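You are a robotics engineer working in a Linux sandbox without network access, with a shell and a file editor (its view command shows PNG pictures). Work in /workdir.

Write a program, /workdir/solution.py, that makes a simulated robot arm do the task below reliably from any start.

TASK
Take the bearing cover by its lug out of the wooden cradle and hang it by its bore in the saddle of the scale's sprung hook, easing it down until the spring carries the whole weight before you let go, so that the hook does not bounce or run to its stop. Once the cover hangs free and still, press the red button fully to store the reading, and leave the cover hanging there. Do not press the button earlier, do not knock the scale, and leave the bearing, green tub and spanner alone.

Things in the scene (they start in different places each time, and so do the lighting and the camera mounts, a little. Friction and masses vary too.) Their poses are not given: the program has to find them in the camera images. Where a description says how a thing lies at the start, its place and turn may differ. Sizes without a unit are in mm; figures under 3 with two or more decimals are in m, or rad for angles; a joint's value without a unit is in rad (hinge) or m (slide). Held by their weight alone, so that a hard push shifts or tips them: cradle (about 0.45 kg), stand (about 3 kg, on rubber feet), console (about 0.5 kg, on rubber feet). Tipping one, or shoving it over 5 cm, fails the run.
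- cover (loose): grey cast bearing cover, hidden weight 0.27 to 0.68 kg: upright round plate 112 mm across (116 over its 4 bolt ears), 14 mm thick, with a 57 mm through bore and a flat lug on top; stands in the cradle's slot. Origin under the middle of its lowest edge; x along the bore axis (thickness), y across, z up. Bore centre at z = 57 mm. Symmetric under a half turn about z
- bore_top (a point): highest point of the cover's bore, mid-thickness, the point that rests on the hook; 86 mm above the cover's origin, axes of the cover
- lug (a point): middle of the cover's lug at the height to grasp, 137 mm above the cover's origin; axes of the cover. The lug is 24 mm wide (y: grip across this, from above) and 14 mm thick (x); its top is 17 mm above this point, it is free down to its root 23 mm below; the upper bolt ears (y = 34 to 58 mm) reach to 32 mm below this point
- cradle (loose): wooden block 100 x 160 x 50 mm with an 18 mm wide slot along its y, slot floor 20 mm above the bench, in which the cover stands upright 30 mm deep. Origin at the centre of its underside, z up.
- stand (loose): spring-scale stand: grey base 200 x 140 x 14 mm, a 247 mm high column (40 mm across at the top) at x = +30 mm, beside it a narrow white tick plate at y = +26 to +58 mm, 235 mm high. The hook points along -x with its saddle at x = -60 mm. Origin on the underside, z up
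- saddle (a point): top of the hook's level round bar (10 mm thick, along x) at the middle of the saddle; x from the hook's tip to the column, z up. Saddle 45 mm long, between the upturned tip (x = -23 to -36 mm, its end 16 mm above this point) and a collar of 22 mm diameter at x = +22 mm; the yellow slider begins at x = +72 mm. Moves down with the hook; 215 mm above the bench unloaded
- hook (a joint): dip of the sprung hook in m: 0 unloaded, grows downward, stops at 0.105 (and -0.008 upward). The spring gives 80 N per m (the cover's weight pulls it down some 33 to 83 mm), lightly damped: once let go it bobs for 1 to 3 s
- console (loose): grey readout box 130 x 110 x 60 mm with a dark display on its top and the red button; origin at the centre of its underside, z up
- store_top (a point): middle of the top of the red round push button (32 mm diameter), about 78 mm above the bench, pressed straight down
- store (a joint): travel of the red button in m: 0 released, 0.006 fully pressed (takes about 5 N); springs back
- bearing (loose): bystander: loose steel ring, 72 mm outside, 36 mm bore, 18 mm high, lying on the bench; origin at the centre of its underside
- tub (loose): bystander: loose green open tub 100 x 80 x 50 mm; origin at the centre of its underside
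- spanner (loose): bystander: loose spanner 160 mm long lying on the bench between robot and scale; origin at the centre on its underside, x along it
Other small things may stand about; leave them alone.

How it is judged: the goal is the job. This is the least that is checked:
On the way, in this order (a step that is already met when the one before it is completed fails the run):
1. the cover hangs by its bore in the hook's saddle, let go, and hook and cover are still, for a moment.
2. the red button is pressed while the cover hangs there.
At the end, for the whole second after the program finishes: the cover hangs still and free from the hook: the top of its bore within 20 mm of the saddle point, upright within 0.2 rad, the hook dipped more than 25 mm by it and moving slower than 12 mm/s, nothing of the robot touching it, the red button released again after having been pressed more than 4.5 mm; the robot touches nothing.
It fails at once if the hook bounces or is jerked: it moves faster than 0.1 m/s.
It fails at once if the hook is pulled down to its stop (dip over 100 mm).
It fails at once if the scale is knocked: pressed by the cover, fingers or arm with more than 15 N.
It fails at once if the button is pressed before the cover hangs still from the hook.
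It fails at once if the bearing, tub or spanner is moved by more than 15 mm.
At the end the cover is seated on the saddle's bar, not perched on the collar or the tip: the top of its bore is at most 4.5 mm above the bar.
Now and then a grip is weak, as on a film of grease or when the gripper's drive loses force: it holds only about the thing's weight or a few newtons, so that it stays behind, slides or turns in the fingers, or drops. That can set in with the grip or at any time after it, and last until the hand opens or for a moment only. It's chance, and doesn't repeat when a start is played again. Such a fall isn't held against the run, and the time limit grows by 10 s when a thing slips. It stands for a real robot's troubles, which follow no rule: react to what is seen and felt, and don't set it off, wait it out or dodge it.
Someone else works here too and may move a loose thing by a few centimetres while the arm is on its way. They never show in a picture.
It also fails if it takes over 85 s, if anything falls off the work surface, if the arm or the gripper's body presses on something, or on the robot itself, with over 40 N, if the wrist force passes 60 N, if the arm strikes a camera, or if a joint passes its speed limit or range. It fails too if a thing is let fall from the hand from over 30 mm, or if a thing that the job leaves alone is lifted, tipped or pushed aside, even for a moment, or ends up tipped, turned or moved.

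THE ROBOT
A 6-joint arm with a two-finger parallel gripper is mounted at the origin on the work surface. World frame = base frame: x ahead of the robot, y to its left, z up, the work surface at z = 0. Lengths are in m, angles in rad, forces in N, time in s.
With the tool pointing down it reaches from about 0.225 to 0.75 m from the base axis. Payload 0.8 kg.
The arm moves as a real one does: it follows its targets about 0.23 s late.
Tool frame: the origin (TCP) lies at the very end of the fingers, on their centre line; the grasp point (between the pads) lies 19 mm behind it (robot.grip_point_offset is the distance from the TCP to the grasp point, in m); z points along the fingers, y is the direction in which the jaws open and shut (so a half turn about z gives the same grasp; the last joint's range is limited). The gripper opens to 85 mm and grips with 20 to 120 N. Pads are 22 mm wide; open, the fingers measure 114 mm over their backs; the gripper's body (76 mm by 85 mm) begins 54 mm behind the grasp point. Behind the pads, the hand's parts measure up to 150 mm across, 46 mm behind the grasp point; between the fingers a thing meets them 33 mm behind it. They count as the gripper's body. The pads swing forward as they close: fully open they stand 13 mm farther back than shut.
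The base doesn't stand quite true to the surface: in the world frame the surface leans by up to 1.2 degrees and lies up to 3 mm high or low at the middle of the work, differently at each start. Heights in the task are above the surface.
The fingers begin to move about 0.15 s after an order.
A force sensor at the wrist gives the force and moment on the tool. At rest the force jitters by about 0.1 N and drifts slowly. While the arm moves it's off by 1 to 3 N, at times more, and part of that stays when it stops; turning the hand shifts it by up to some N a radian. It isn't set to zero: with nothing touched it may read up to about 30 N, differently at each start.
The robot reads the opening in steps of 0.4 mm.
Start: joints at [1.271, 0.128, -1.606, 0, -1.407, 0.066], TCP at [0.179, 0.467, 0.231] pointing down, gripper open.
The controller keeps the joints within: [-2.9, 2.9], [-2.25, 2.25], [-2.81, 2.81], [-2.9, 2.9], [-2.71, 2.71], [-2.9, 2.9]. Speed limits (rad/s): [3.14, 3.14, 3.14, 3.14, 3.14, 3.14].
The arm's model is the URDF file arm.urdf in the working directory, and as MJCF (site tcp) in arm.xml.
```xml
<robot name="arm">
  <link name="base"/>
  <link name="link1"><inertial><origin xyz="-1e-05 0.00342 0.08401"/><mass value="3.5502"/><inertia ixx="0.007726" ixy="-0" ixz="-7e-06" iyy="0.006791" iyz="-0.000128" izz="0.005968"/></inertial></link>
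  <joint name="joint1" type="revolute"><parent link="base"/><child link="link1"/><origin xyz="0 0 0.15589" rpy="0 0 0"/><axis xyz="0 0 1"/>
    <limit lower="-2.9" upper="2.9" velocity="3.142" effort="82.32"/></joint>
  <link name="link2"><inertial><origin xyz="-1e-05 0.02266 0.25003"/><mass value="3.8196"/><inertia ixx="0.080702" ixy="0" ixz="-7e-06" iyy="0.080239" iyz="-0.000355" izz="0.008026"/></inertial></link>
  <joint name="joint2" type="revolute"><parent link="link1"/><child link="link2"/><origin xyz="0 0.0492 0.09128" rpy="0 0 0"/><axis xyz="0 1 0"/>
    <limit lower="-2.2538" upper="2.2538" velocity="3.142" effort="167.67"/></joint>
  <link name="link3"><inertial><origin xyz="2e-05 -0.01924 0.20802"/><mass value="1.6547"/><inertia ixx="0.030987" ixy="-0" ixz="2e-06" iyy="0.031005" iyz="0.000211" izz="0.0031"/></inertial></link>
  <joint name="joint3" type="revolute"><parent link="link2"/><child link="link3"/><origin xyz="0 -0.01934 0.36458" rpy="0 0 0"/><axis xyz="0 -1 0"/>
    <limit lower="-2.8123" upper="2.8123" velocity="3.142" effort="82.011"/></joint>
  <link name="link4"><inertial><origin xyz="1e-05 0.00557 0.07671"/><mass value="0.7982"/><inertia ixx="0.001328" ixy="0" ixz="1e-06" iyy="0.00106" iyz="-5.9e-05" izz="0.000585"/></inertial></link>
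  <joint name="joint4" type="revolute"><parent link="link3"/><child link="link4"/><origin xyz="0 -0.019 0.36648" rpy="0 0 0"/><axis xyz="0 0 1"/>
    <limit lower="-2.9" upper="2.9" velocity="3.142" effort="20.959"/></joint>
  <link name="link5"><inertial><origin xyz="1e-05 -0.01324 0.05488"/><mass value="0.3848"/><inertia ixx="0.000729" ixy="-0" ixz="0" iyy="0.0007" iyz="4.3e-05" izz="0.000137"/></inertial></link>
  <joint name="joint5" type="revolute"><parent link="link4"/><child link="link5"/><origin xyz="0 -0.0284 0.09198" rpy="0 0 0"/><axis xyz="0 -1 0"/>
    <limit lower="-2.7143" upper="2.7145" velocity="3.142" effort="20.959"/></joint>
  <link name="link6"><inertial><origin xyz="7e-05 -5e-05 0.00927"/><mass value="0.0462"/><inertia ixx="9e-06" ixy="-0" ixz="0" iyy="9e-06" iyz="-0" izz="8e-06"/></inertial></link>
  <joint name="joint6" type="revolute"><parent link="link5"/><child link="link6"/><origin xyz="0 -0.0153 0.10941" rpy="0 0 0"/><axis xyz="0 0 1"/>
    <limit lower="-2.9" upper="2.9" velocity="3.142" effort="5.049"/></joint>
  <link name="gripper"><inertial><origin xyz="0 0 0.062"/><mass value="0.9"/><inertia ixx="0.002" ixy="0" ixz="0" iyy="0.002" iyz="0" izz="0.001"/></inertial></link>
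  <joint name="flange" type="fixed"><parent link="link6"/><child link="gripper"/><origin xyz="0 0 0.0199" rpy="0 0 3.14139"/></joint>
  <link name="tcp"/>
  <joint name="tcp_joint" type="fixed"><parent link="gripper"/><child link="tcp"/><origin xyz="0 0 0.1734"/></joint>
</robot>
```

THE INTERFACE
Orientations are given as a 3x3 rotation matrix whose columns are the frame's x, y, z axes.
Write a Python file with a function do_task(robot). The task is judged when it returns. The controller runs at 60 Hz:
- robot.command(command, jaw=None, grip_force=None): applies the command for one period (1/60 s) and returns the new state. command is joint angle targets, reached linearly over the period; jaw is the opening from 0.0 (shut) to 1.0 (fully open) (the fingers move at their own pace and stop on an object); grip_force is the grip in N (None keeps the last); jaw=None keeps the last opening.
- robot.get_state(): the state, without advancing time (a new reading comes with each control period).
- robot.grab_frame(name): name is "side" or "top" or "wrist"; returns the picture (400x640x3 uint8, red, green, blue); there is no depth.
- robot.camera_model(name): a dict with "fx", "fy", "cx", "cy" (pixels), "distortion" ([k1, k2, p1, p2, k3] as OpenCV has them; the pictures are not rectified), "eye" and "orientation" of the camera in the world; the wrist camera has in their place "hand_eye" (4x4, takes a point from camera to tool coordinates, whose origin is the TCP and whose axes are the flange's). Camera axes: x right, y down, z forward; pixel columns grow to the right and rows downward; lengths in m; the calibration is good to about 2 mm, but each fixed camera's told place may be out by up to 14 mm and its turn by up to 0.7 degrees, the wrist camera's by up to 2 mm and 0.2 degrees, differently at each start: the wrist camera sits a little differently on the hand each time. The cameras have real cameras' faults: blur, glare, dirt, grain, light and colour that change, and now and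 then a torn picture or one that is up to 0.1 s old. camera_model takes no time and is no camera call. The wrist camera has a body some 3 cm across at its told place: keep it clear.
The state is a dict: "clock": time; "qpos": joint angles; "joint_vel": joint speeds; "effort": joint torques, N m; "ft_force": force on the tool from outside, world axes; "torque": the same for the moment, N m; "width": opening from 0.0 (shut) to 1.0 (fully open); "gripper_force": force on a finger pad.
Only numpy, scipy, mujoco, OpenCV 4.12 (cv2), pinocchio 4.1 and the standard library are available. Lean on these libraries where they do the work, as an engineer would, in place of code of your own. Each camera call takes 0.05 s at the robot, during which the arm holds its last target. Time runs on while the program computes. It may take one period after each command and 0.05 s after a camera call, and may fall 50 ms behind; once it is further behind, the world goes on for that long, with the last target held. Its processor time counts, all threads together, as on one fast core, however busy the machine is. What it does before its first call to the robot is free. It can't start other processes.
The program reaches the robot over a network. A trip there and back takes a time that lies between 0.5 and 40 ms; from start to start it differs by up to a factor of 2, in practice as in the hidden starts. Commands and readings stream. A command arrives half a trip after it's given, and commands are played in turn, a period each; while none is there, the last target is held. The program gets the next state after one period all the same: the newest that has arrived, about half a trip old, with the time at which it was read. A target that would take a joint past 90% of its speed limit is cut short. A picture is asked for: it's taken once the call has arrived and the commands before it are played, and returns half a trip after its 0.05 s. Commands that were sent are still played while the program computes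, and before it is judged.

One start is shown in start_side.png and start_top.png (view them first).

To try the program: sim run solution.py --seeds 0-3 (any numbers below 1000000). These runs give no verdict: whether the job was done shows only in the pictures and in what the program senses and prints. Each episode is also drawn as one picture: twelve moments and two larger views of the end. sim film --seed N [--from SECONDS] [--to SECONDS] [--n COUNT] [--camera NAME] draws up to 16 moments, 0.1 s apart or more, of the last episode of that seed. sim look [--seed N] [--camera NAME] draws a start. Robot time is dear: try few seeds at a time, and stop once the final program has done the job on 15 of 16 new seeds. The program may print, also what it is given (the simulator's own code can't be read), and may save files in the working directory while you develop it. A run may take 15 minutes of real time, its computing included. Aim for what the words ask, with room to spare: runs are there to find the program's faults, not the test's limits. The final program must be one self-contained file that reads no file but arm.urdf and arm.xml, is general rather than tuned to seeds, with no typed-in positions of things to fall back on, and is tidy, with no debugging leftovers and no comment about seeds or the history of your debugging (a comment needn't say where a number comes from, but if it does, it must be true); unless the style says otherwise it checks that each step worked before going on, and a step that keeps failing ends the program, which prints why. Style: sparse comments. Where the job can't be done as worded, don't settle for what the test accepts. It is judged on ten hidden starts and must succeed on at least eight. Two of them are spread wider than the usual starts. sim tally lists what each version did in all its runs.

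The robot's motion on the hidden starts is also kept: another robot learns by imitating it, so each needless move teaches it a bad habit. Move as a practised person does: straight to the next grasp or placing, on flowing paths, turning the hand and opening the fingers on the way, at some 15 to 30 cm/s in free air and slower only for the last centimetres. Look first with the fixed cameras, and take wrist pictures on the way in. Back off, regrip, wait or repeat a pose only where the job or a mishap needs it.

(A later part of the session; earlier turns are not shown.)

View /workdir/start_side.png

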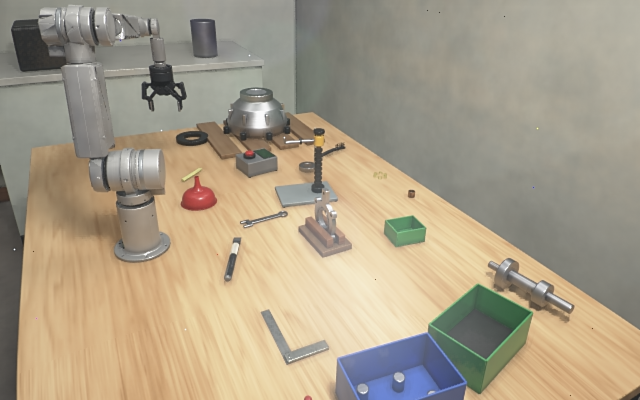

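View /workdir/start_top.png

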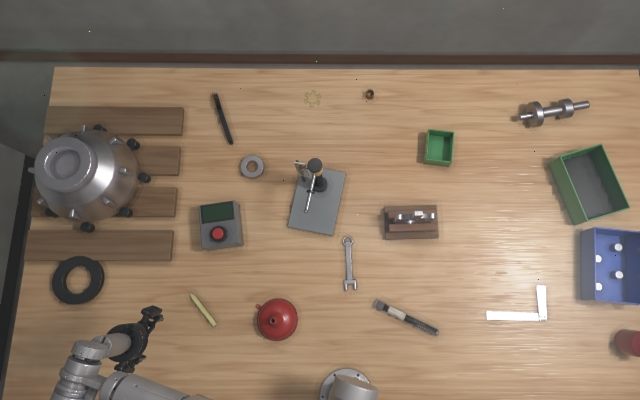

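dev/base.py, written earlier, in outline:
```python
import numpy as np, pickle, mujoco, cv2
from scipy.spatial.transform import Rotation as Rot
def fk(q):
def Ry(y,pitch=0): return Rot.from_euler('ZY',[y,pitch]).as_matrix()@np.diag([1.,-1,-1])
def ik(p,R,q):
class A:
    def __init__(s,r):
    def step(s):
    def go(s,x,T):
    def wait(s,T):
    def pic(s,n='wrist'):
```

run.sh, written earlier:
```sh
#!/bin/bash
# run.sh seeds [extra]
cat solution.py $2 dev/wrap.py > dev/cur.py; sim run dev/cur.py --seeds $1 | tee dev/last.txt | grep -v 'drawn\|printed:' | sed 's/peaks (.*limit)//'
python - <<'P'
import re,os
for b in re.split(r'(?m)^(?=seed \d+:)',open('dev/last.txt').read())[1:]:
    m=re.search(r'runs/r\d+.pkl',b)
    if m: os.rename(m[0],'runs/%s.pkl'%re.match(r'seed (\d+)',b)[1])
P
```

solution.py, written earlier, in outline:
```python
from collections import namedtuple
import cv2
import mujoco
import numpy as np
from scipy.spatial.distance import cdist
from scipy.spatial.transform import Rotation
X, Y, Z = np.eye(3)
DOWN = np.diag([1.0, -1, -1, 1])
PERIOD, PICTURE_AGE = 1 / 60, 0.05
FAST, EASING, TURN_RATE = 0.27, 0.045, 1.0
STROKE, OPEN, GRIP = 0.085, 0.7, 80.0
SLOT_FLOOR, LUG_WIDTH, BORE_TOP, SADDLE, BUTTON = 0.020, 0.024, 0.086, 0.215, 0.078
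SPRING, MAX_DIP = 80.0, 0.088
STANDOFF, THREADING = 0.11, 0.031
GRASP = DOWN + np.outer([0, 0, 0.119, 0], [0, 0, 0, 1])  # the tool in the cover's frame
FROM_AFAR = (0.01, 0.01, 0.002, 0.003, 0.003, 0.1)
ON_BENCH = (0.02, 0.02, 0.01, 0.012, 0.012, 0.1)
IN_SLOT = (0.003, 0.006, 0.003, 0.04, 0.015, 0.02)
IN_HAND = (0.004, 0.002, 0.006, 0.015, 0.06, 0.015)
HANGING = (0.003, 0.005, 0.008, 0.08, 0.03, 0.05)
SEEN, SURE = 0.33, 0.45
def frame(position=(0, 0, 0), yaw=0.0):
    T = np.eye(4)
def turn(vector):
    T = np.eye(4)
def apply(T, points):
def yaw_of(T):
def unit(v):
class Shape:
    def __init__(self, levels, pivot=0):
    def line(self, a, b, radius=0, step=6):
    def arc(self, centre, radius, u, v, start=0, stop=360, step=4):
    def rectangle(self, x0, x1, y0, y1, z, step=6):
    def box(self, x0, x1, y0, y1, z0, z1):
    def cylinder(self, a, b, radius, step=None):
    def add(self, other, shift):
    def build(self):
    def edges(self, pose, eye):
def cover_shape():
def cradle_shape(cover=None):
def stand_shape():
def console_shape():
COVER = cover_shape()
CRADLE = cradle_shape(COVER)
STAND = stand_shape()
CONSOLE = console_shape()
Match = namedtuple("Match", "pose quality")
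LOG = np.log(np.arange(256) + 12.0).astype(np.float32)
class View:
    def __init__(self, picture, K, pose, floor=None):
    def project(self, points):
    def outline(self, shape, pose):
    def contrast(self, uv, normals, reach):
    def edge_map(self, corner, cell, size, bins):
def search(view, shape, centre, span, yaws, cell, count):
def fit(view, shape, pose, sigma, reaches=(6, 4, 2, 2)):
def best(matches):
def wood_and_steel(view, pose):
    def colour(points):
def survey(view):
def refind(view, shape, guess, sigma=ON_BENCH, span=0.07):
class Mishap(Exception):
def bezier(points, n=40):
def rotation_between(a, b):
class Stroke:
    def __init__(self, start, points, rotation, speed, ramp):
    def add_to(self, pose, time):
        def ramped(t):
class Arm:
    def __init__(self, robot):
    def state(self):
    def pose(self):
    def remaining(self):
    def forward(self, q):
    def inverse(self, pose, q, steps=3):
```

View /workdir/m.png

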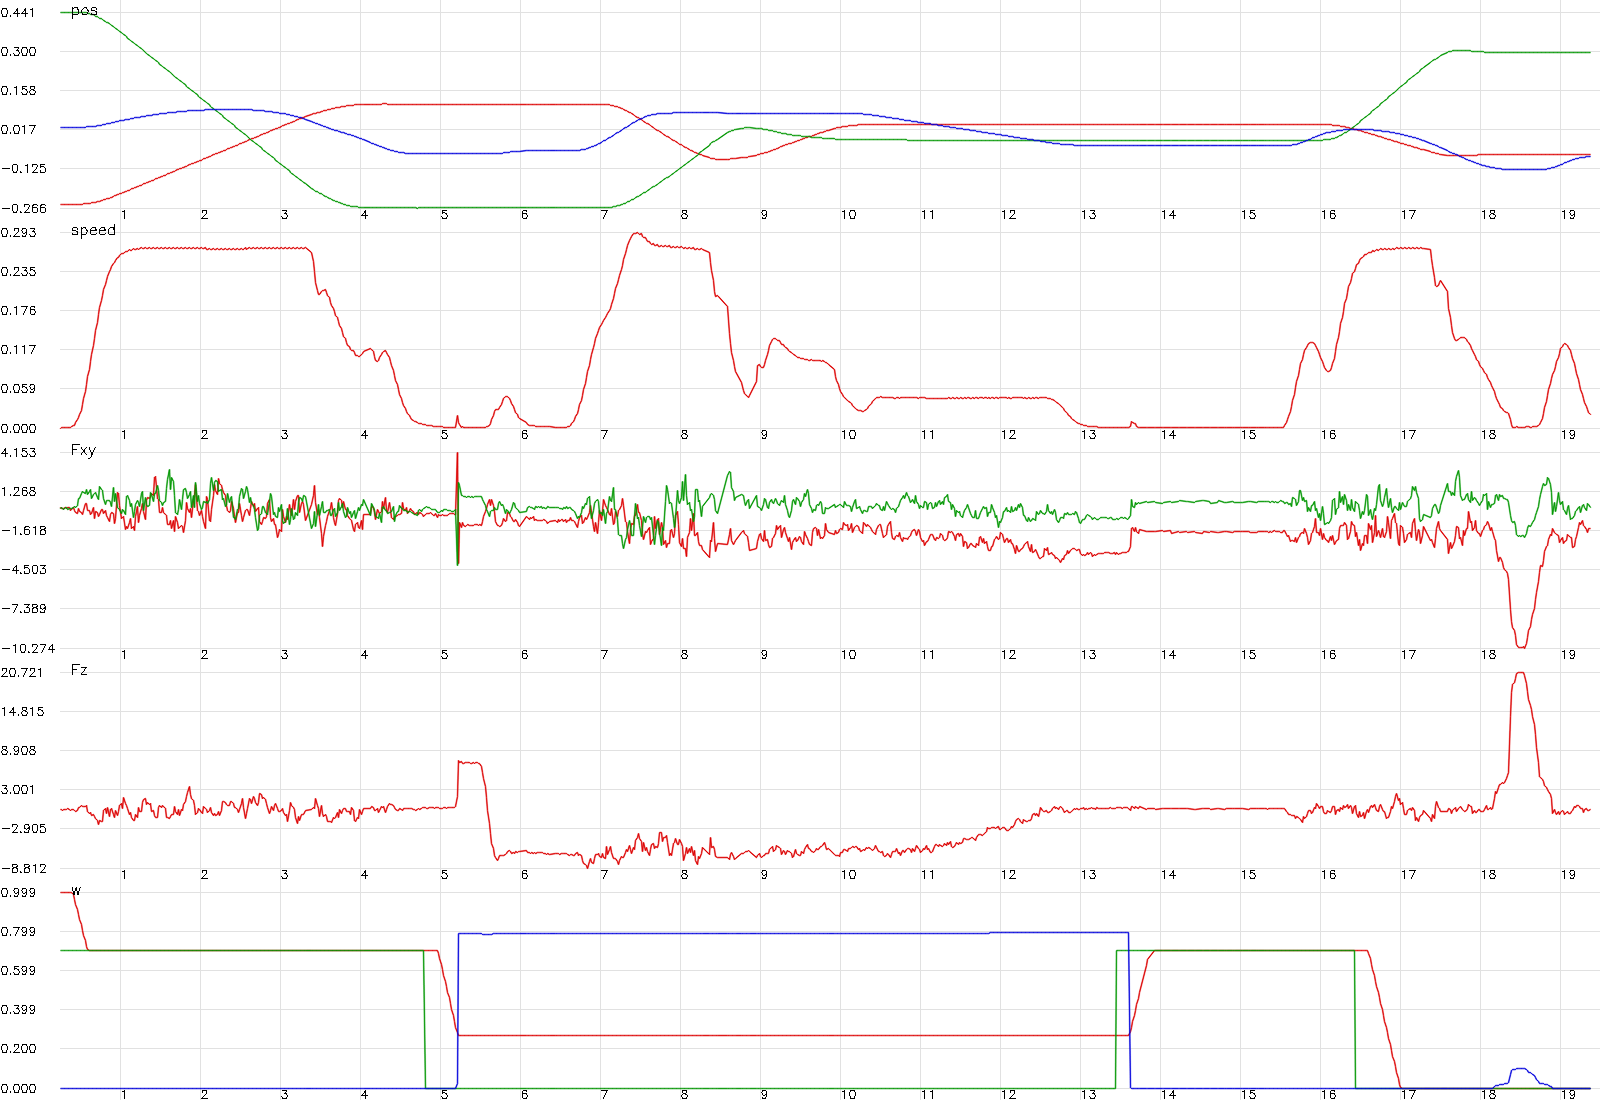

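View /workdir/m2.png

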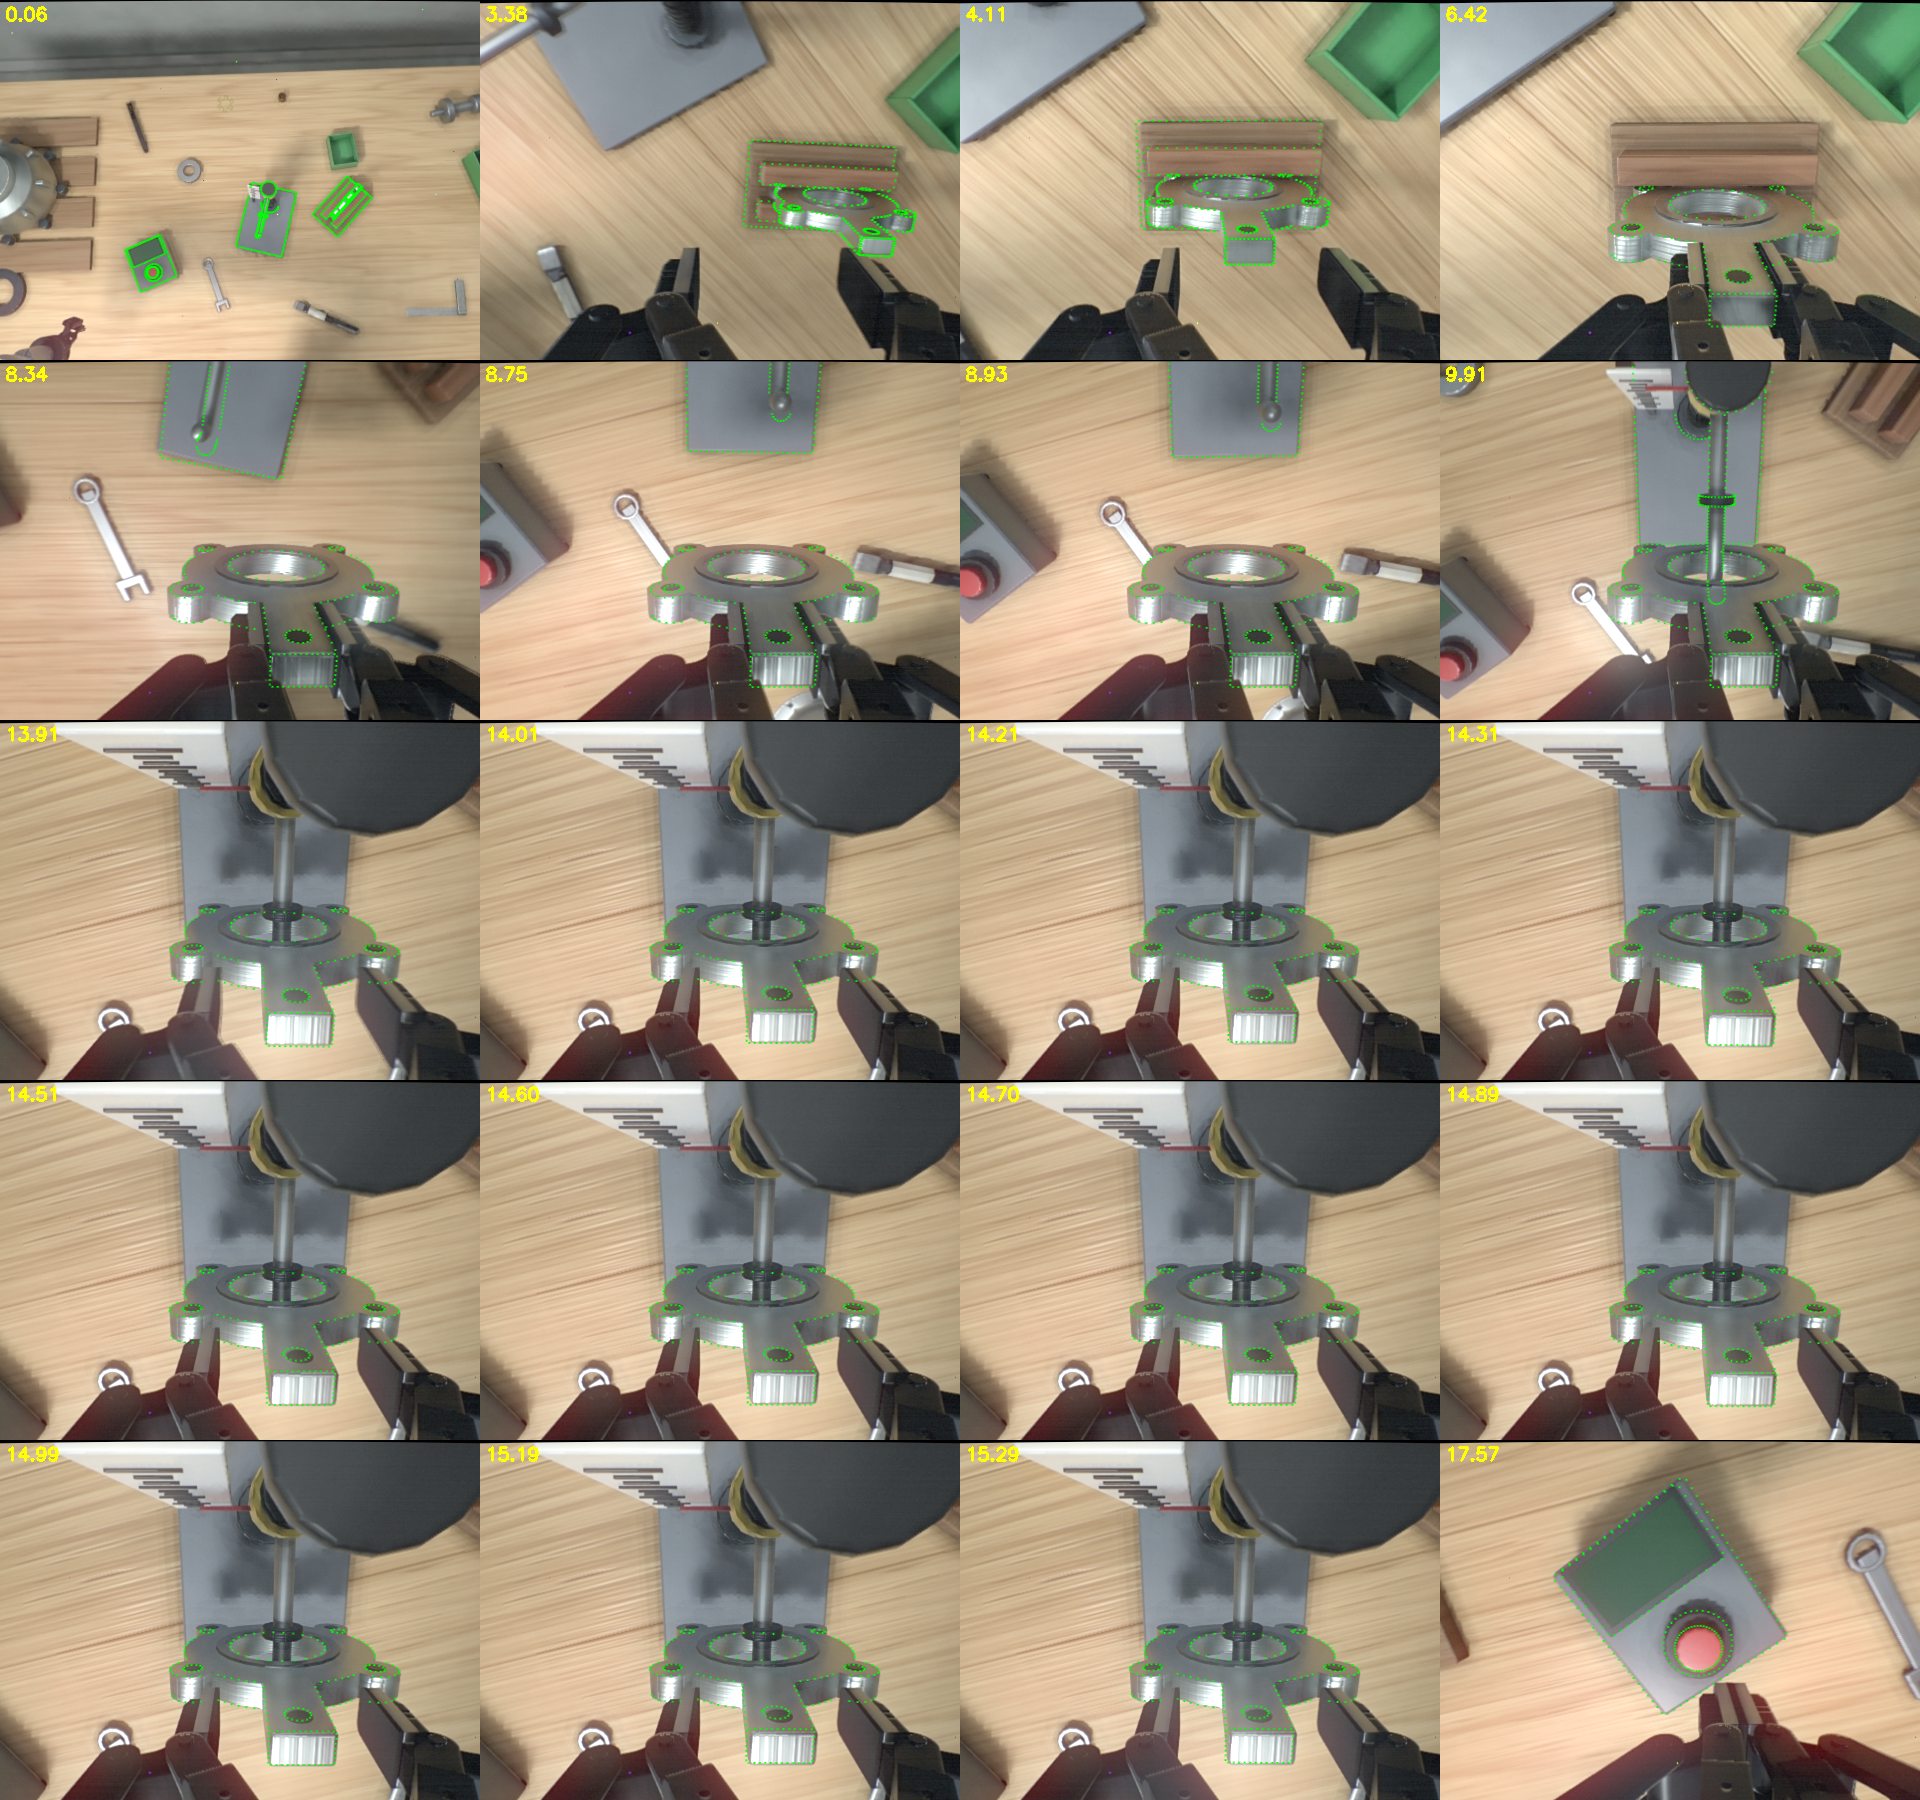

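```bash
cd /workdir; dev/run.sh 2-9; cat > dev/st.py <<'E'
import sys;sys.path.insert(0,'dev');sys.path.insert(0,'.')
from base import *;import solution as V
np.set_printoptions(precision=1,suppress=True,linewidth=220)
for s in sys.argv[1:]:
    d=pickle.load(open(f'runs/{s}.pkl','rb'));j=d['j'];ev=dict(d['ev']);L=d['log'];g=lambda k:np.array([l[k] for l in L]);t=g('clock');F=g('ft_force');gf=g('gripper_force')
    if 'press' not in ev: print(s,'no press');continue
    P=np.array([fk(q)[0] for q in g('qpos')]);jaw=g('jaw')
    io=np.where((t>ev['let_go'])&(gf<1))[0][0];fb=F[io-18:io-2].mean(0);fa=F[io+12:io+40].mean(0)
    H=[]
    for r in d['views']:
        if ev['let_go']<r['t']<ev['press']:
            f=[f for f in r['fits'] if f[0]=='COVER']
            if f:f=f[-1];T=np.linalg.inv(j['stand'])@f[1];H.append(np.r_[(V.apply(T,.086*V.Z)-.215*V.Z)*1e3,Rot.from_matrix(T[:3,:3]).as_euler('xyz')*100,f[2]*100])
    H=np.array(H);k=(t>ev['press']);f0=np.median(F[k,2]);ip=np.argmax(F[:,2]*k-1e3*~k);ic=ip
    while F[ic,2]-f0>1.5:ic-=1
    print(s,'W %.2f carried %.2f  empty-before %.2f lat %s | hang %s ptp %s | btn z-est %.1f travel %.1f F %s'%(j['weight'],fa[2]-fb[2],j['empty']-fb[2],(fb-fa)[:2],H.mean(0),np.ptp(H,axis=0)[:6],1e3*(P[ic,2]-V.apply(j['console'],.078*V.Z)[2]),1e3*(P[ic,2]-P[ip,2]),F[ip]-np.median(F[k],0)))
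E
python dev/st.py 1 2 3 4 5 6 7 8 9
```

```text
seed 2: ran (18.52 s, 0.1 s of it while the program computed)
  : {'wrist_N': 15.41, 'joint_speed': 0.41}
    The cover hangs from the hook and the reading is stored.
    runs/r8123704921.pkl {'empty': -24.99, 'weight': 3.61, 'before': -25.64, 'after': -25.22}
seed 3: ran (19.8 s, 0.16 s of it while the program computed)
  : {'wrist_N': 15.44, 'joint_speed': 0.28}; upsets: ['stand was moved 25 mm at 9.6 s']
    The cover hangs from the hook and the reading is stored.
    runs/r8124102546.pkl {'empty': 0.63, 'weight': 5.87, 'before': 1.13, 'after': 0.15}
seed 4: stopped at 17.09 s: the force at the wrist passed 60 N (17.09 s, 0.17 s of it while the program computed)
  : {'wrist_N': 60.44, 'joint_speed': 0.25}
seed 5: ran (19.84 s, 0.21 s of it while the program computed)
  : {'wrist_N': 19.9, 'joint_speed': 0.31}
    The cover hangs from the hook and the reading is stored.
    runs/r8123079697.pkl {'empty': -4.06, 'weight': 2.81, 'before': -4.03, 'after': -4.03}
seed 6: ran (10.65 s, 0.14 s of it while the program computed)
  : {'wrist_N': 0.7, 'joint_speed': 0.18}
    taking the cover: the wrist camera does not show the cover in the cradle
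    taking the cover: the wrist camera does not show the cover in the cradle
    taking the cover: the wrist camera does not show the cover in the cradle
    Stopped: taking the cover failed 3 times
    runs/r8146580428.pkl {}
seed 7: ran (20.19 s, 0.16 s of it while the program computed)
  : {'wrist_N': 19.02, 'joint_speed': 0.24}
    The cover hangs from the hook and the reading is stored.
    runs/r8154917820.pkl {'empty': 2.28, 'weight': 4.99, 'before': 2.94, 'after': 2.07}
seed 8: ran (18.56 s, 0.17 s of it while the program computed)
  : {'wrist_N': 48.61, 'joint_speed': 0.19}
    The cover hangs from the hook and the reading is stored.
    runs/r8155333583.pkl {'empty': 14.8, 'weight': 4.58, 'before': 15.26, 'after': 14.8}
seed 9: ran (20.46 s, 0.31 s of it while the program computed)
  : {'wrist_N': 13.1, 'joint_speed': 0.23}
    The cover hangs from the hook and the reading is stored.
    runs/r8153975462.pkl {'empty': -13.2, 'weight': 3.63, 'before': -13.19, 'after': -13.52}
8 run
1 W 6.82 carried -0.10  empty-before 0.03 lat [-1.5 -1.2] | hang [  0.8  -0.1 -85.2  -2.    1.2   0.2  48. ] ptp [0.7 0.6 3.3 2.5 1.7 0.8] | btn z-est 11.9 travel 7.0 F [-8.2 -2.4 20.6]
2 W 3.61 carried 0.36  empty-before 0.62 lat [ 0.6 -0.1] | hang [ -0.3  -0.5 -50.2   0.2  -1.2   0.   49.9] ptp [0.3 0.3 3.3 1.5 1.4 1.2] | btn z-est 8.6 travel 5.7 F [-4.2  3.5 14.3]
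3 W 5.87 carried -0.89  empty-before -0.48 lat [ 2.2 -2. ] | hang [ -0.5   0.8 -74.5   0.1   0.4  -2.5  18.6] ptp [2.  3.  2.8 3.4 2.  3.1] | btn z-est 8.0 travel 5.6 F [-4.9 -3.1 14.3]
Traceback (most recent call last):
  File "/workdir/dev/st.py", line 5, in <module>
    d=pickle.load(open(f'runs/{s}.pkl','rb'));j=d['j'];ev=dict(d['ev']);L=d['log'];g=lambda k:np.array([l[k] for l in L]);t=g('clock');F=g('ft_force');gf=g('gripper_force')
                  ~~~~^^^^^^^^^^^^^^^^^^^^^^
FileNotFoundError: [Errno 2] No such file or directory: 'runs/4.pkl'
```

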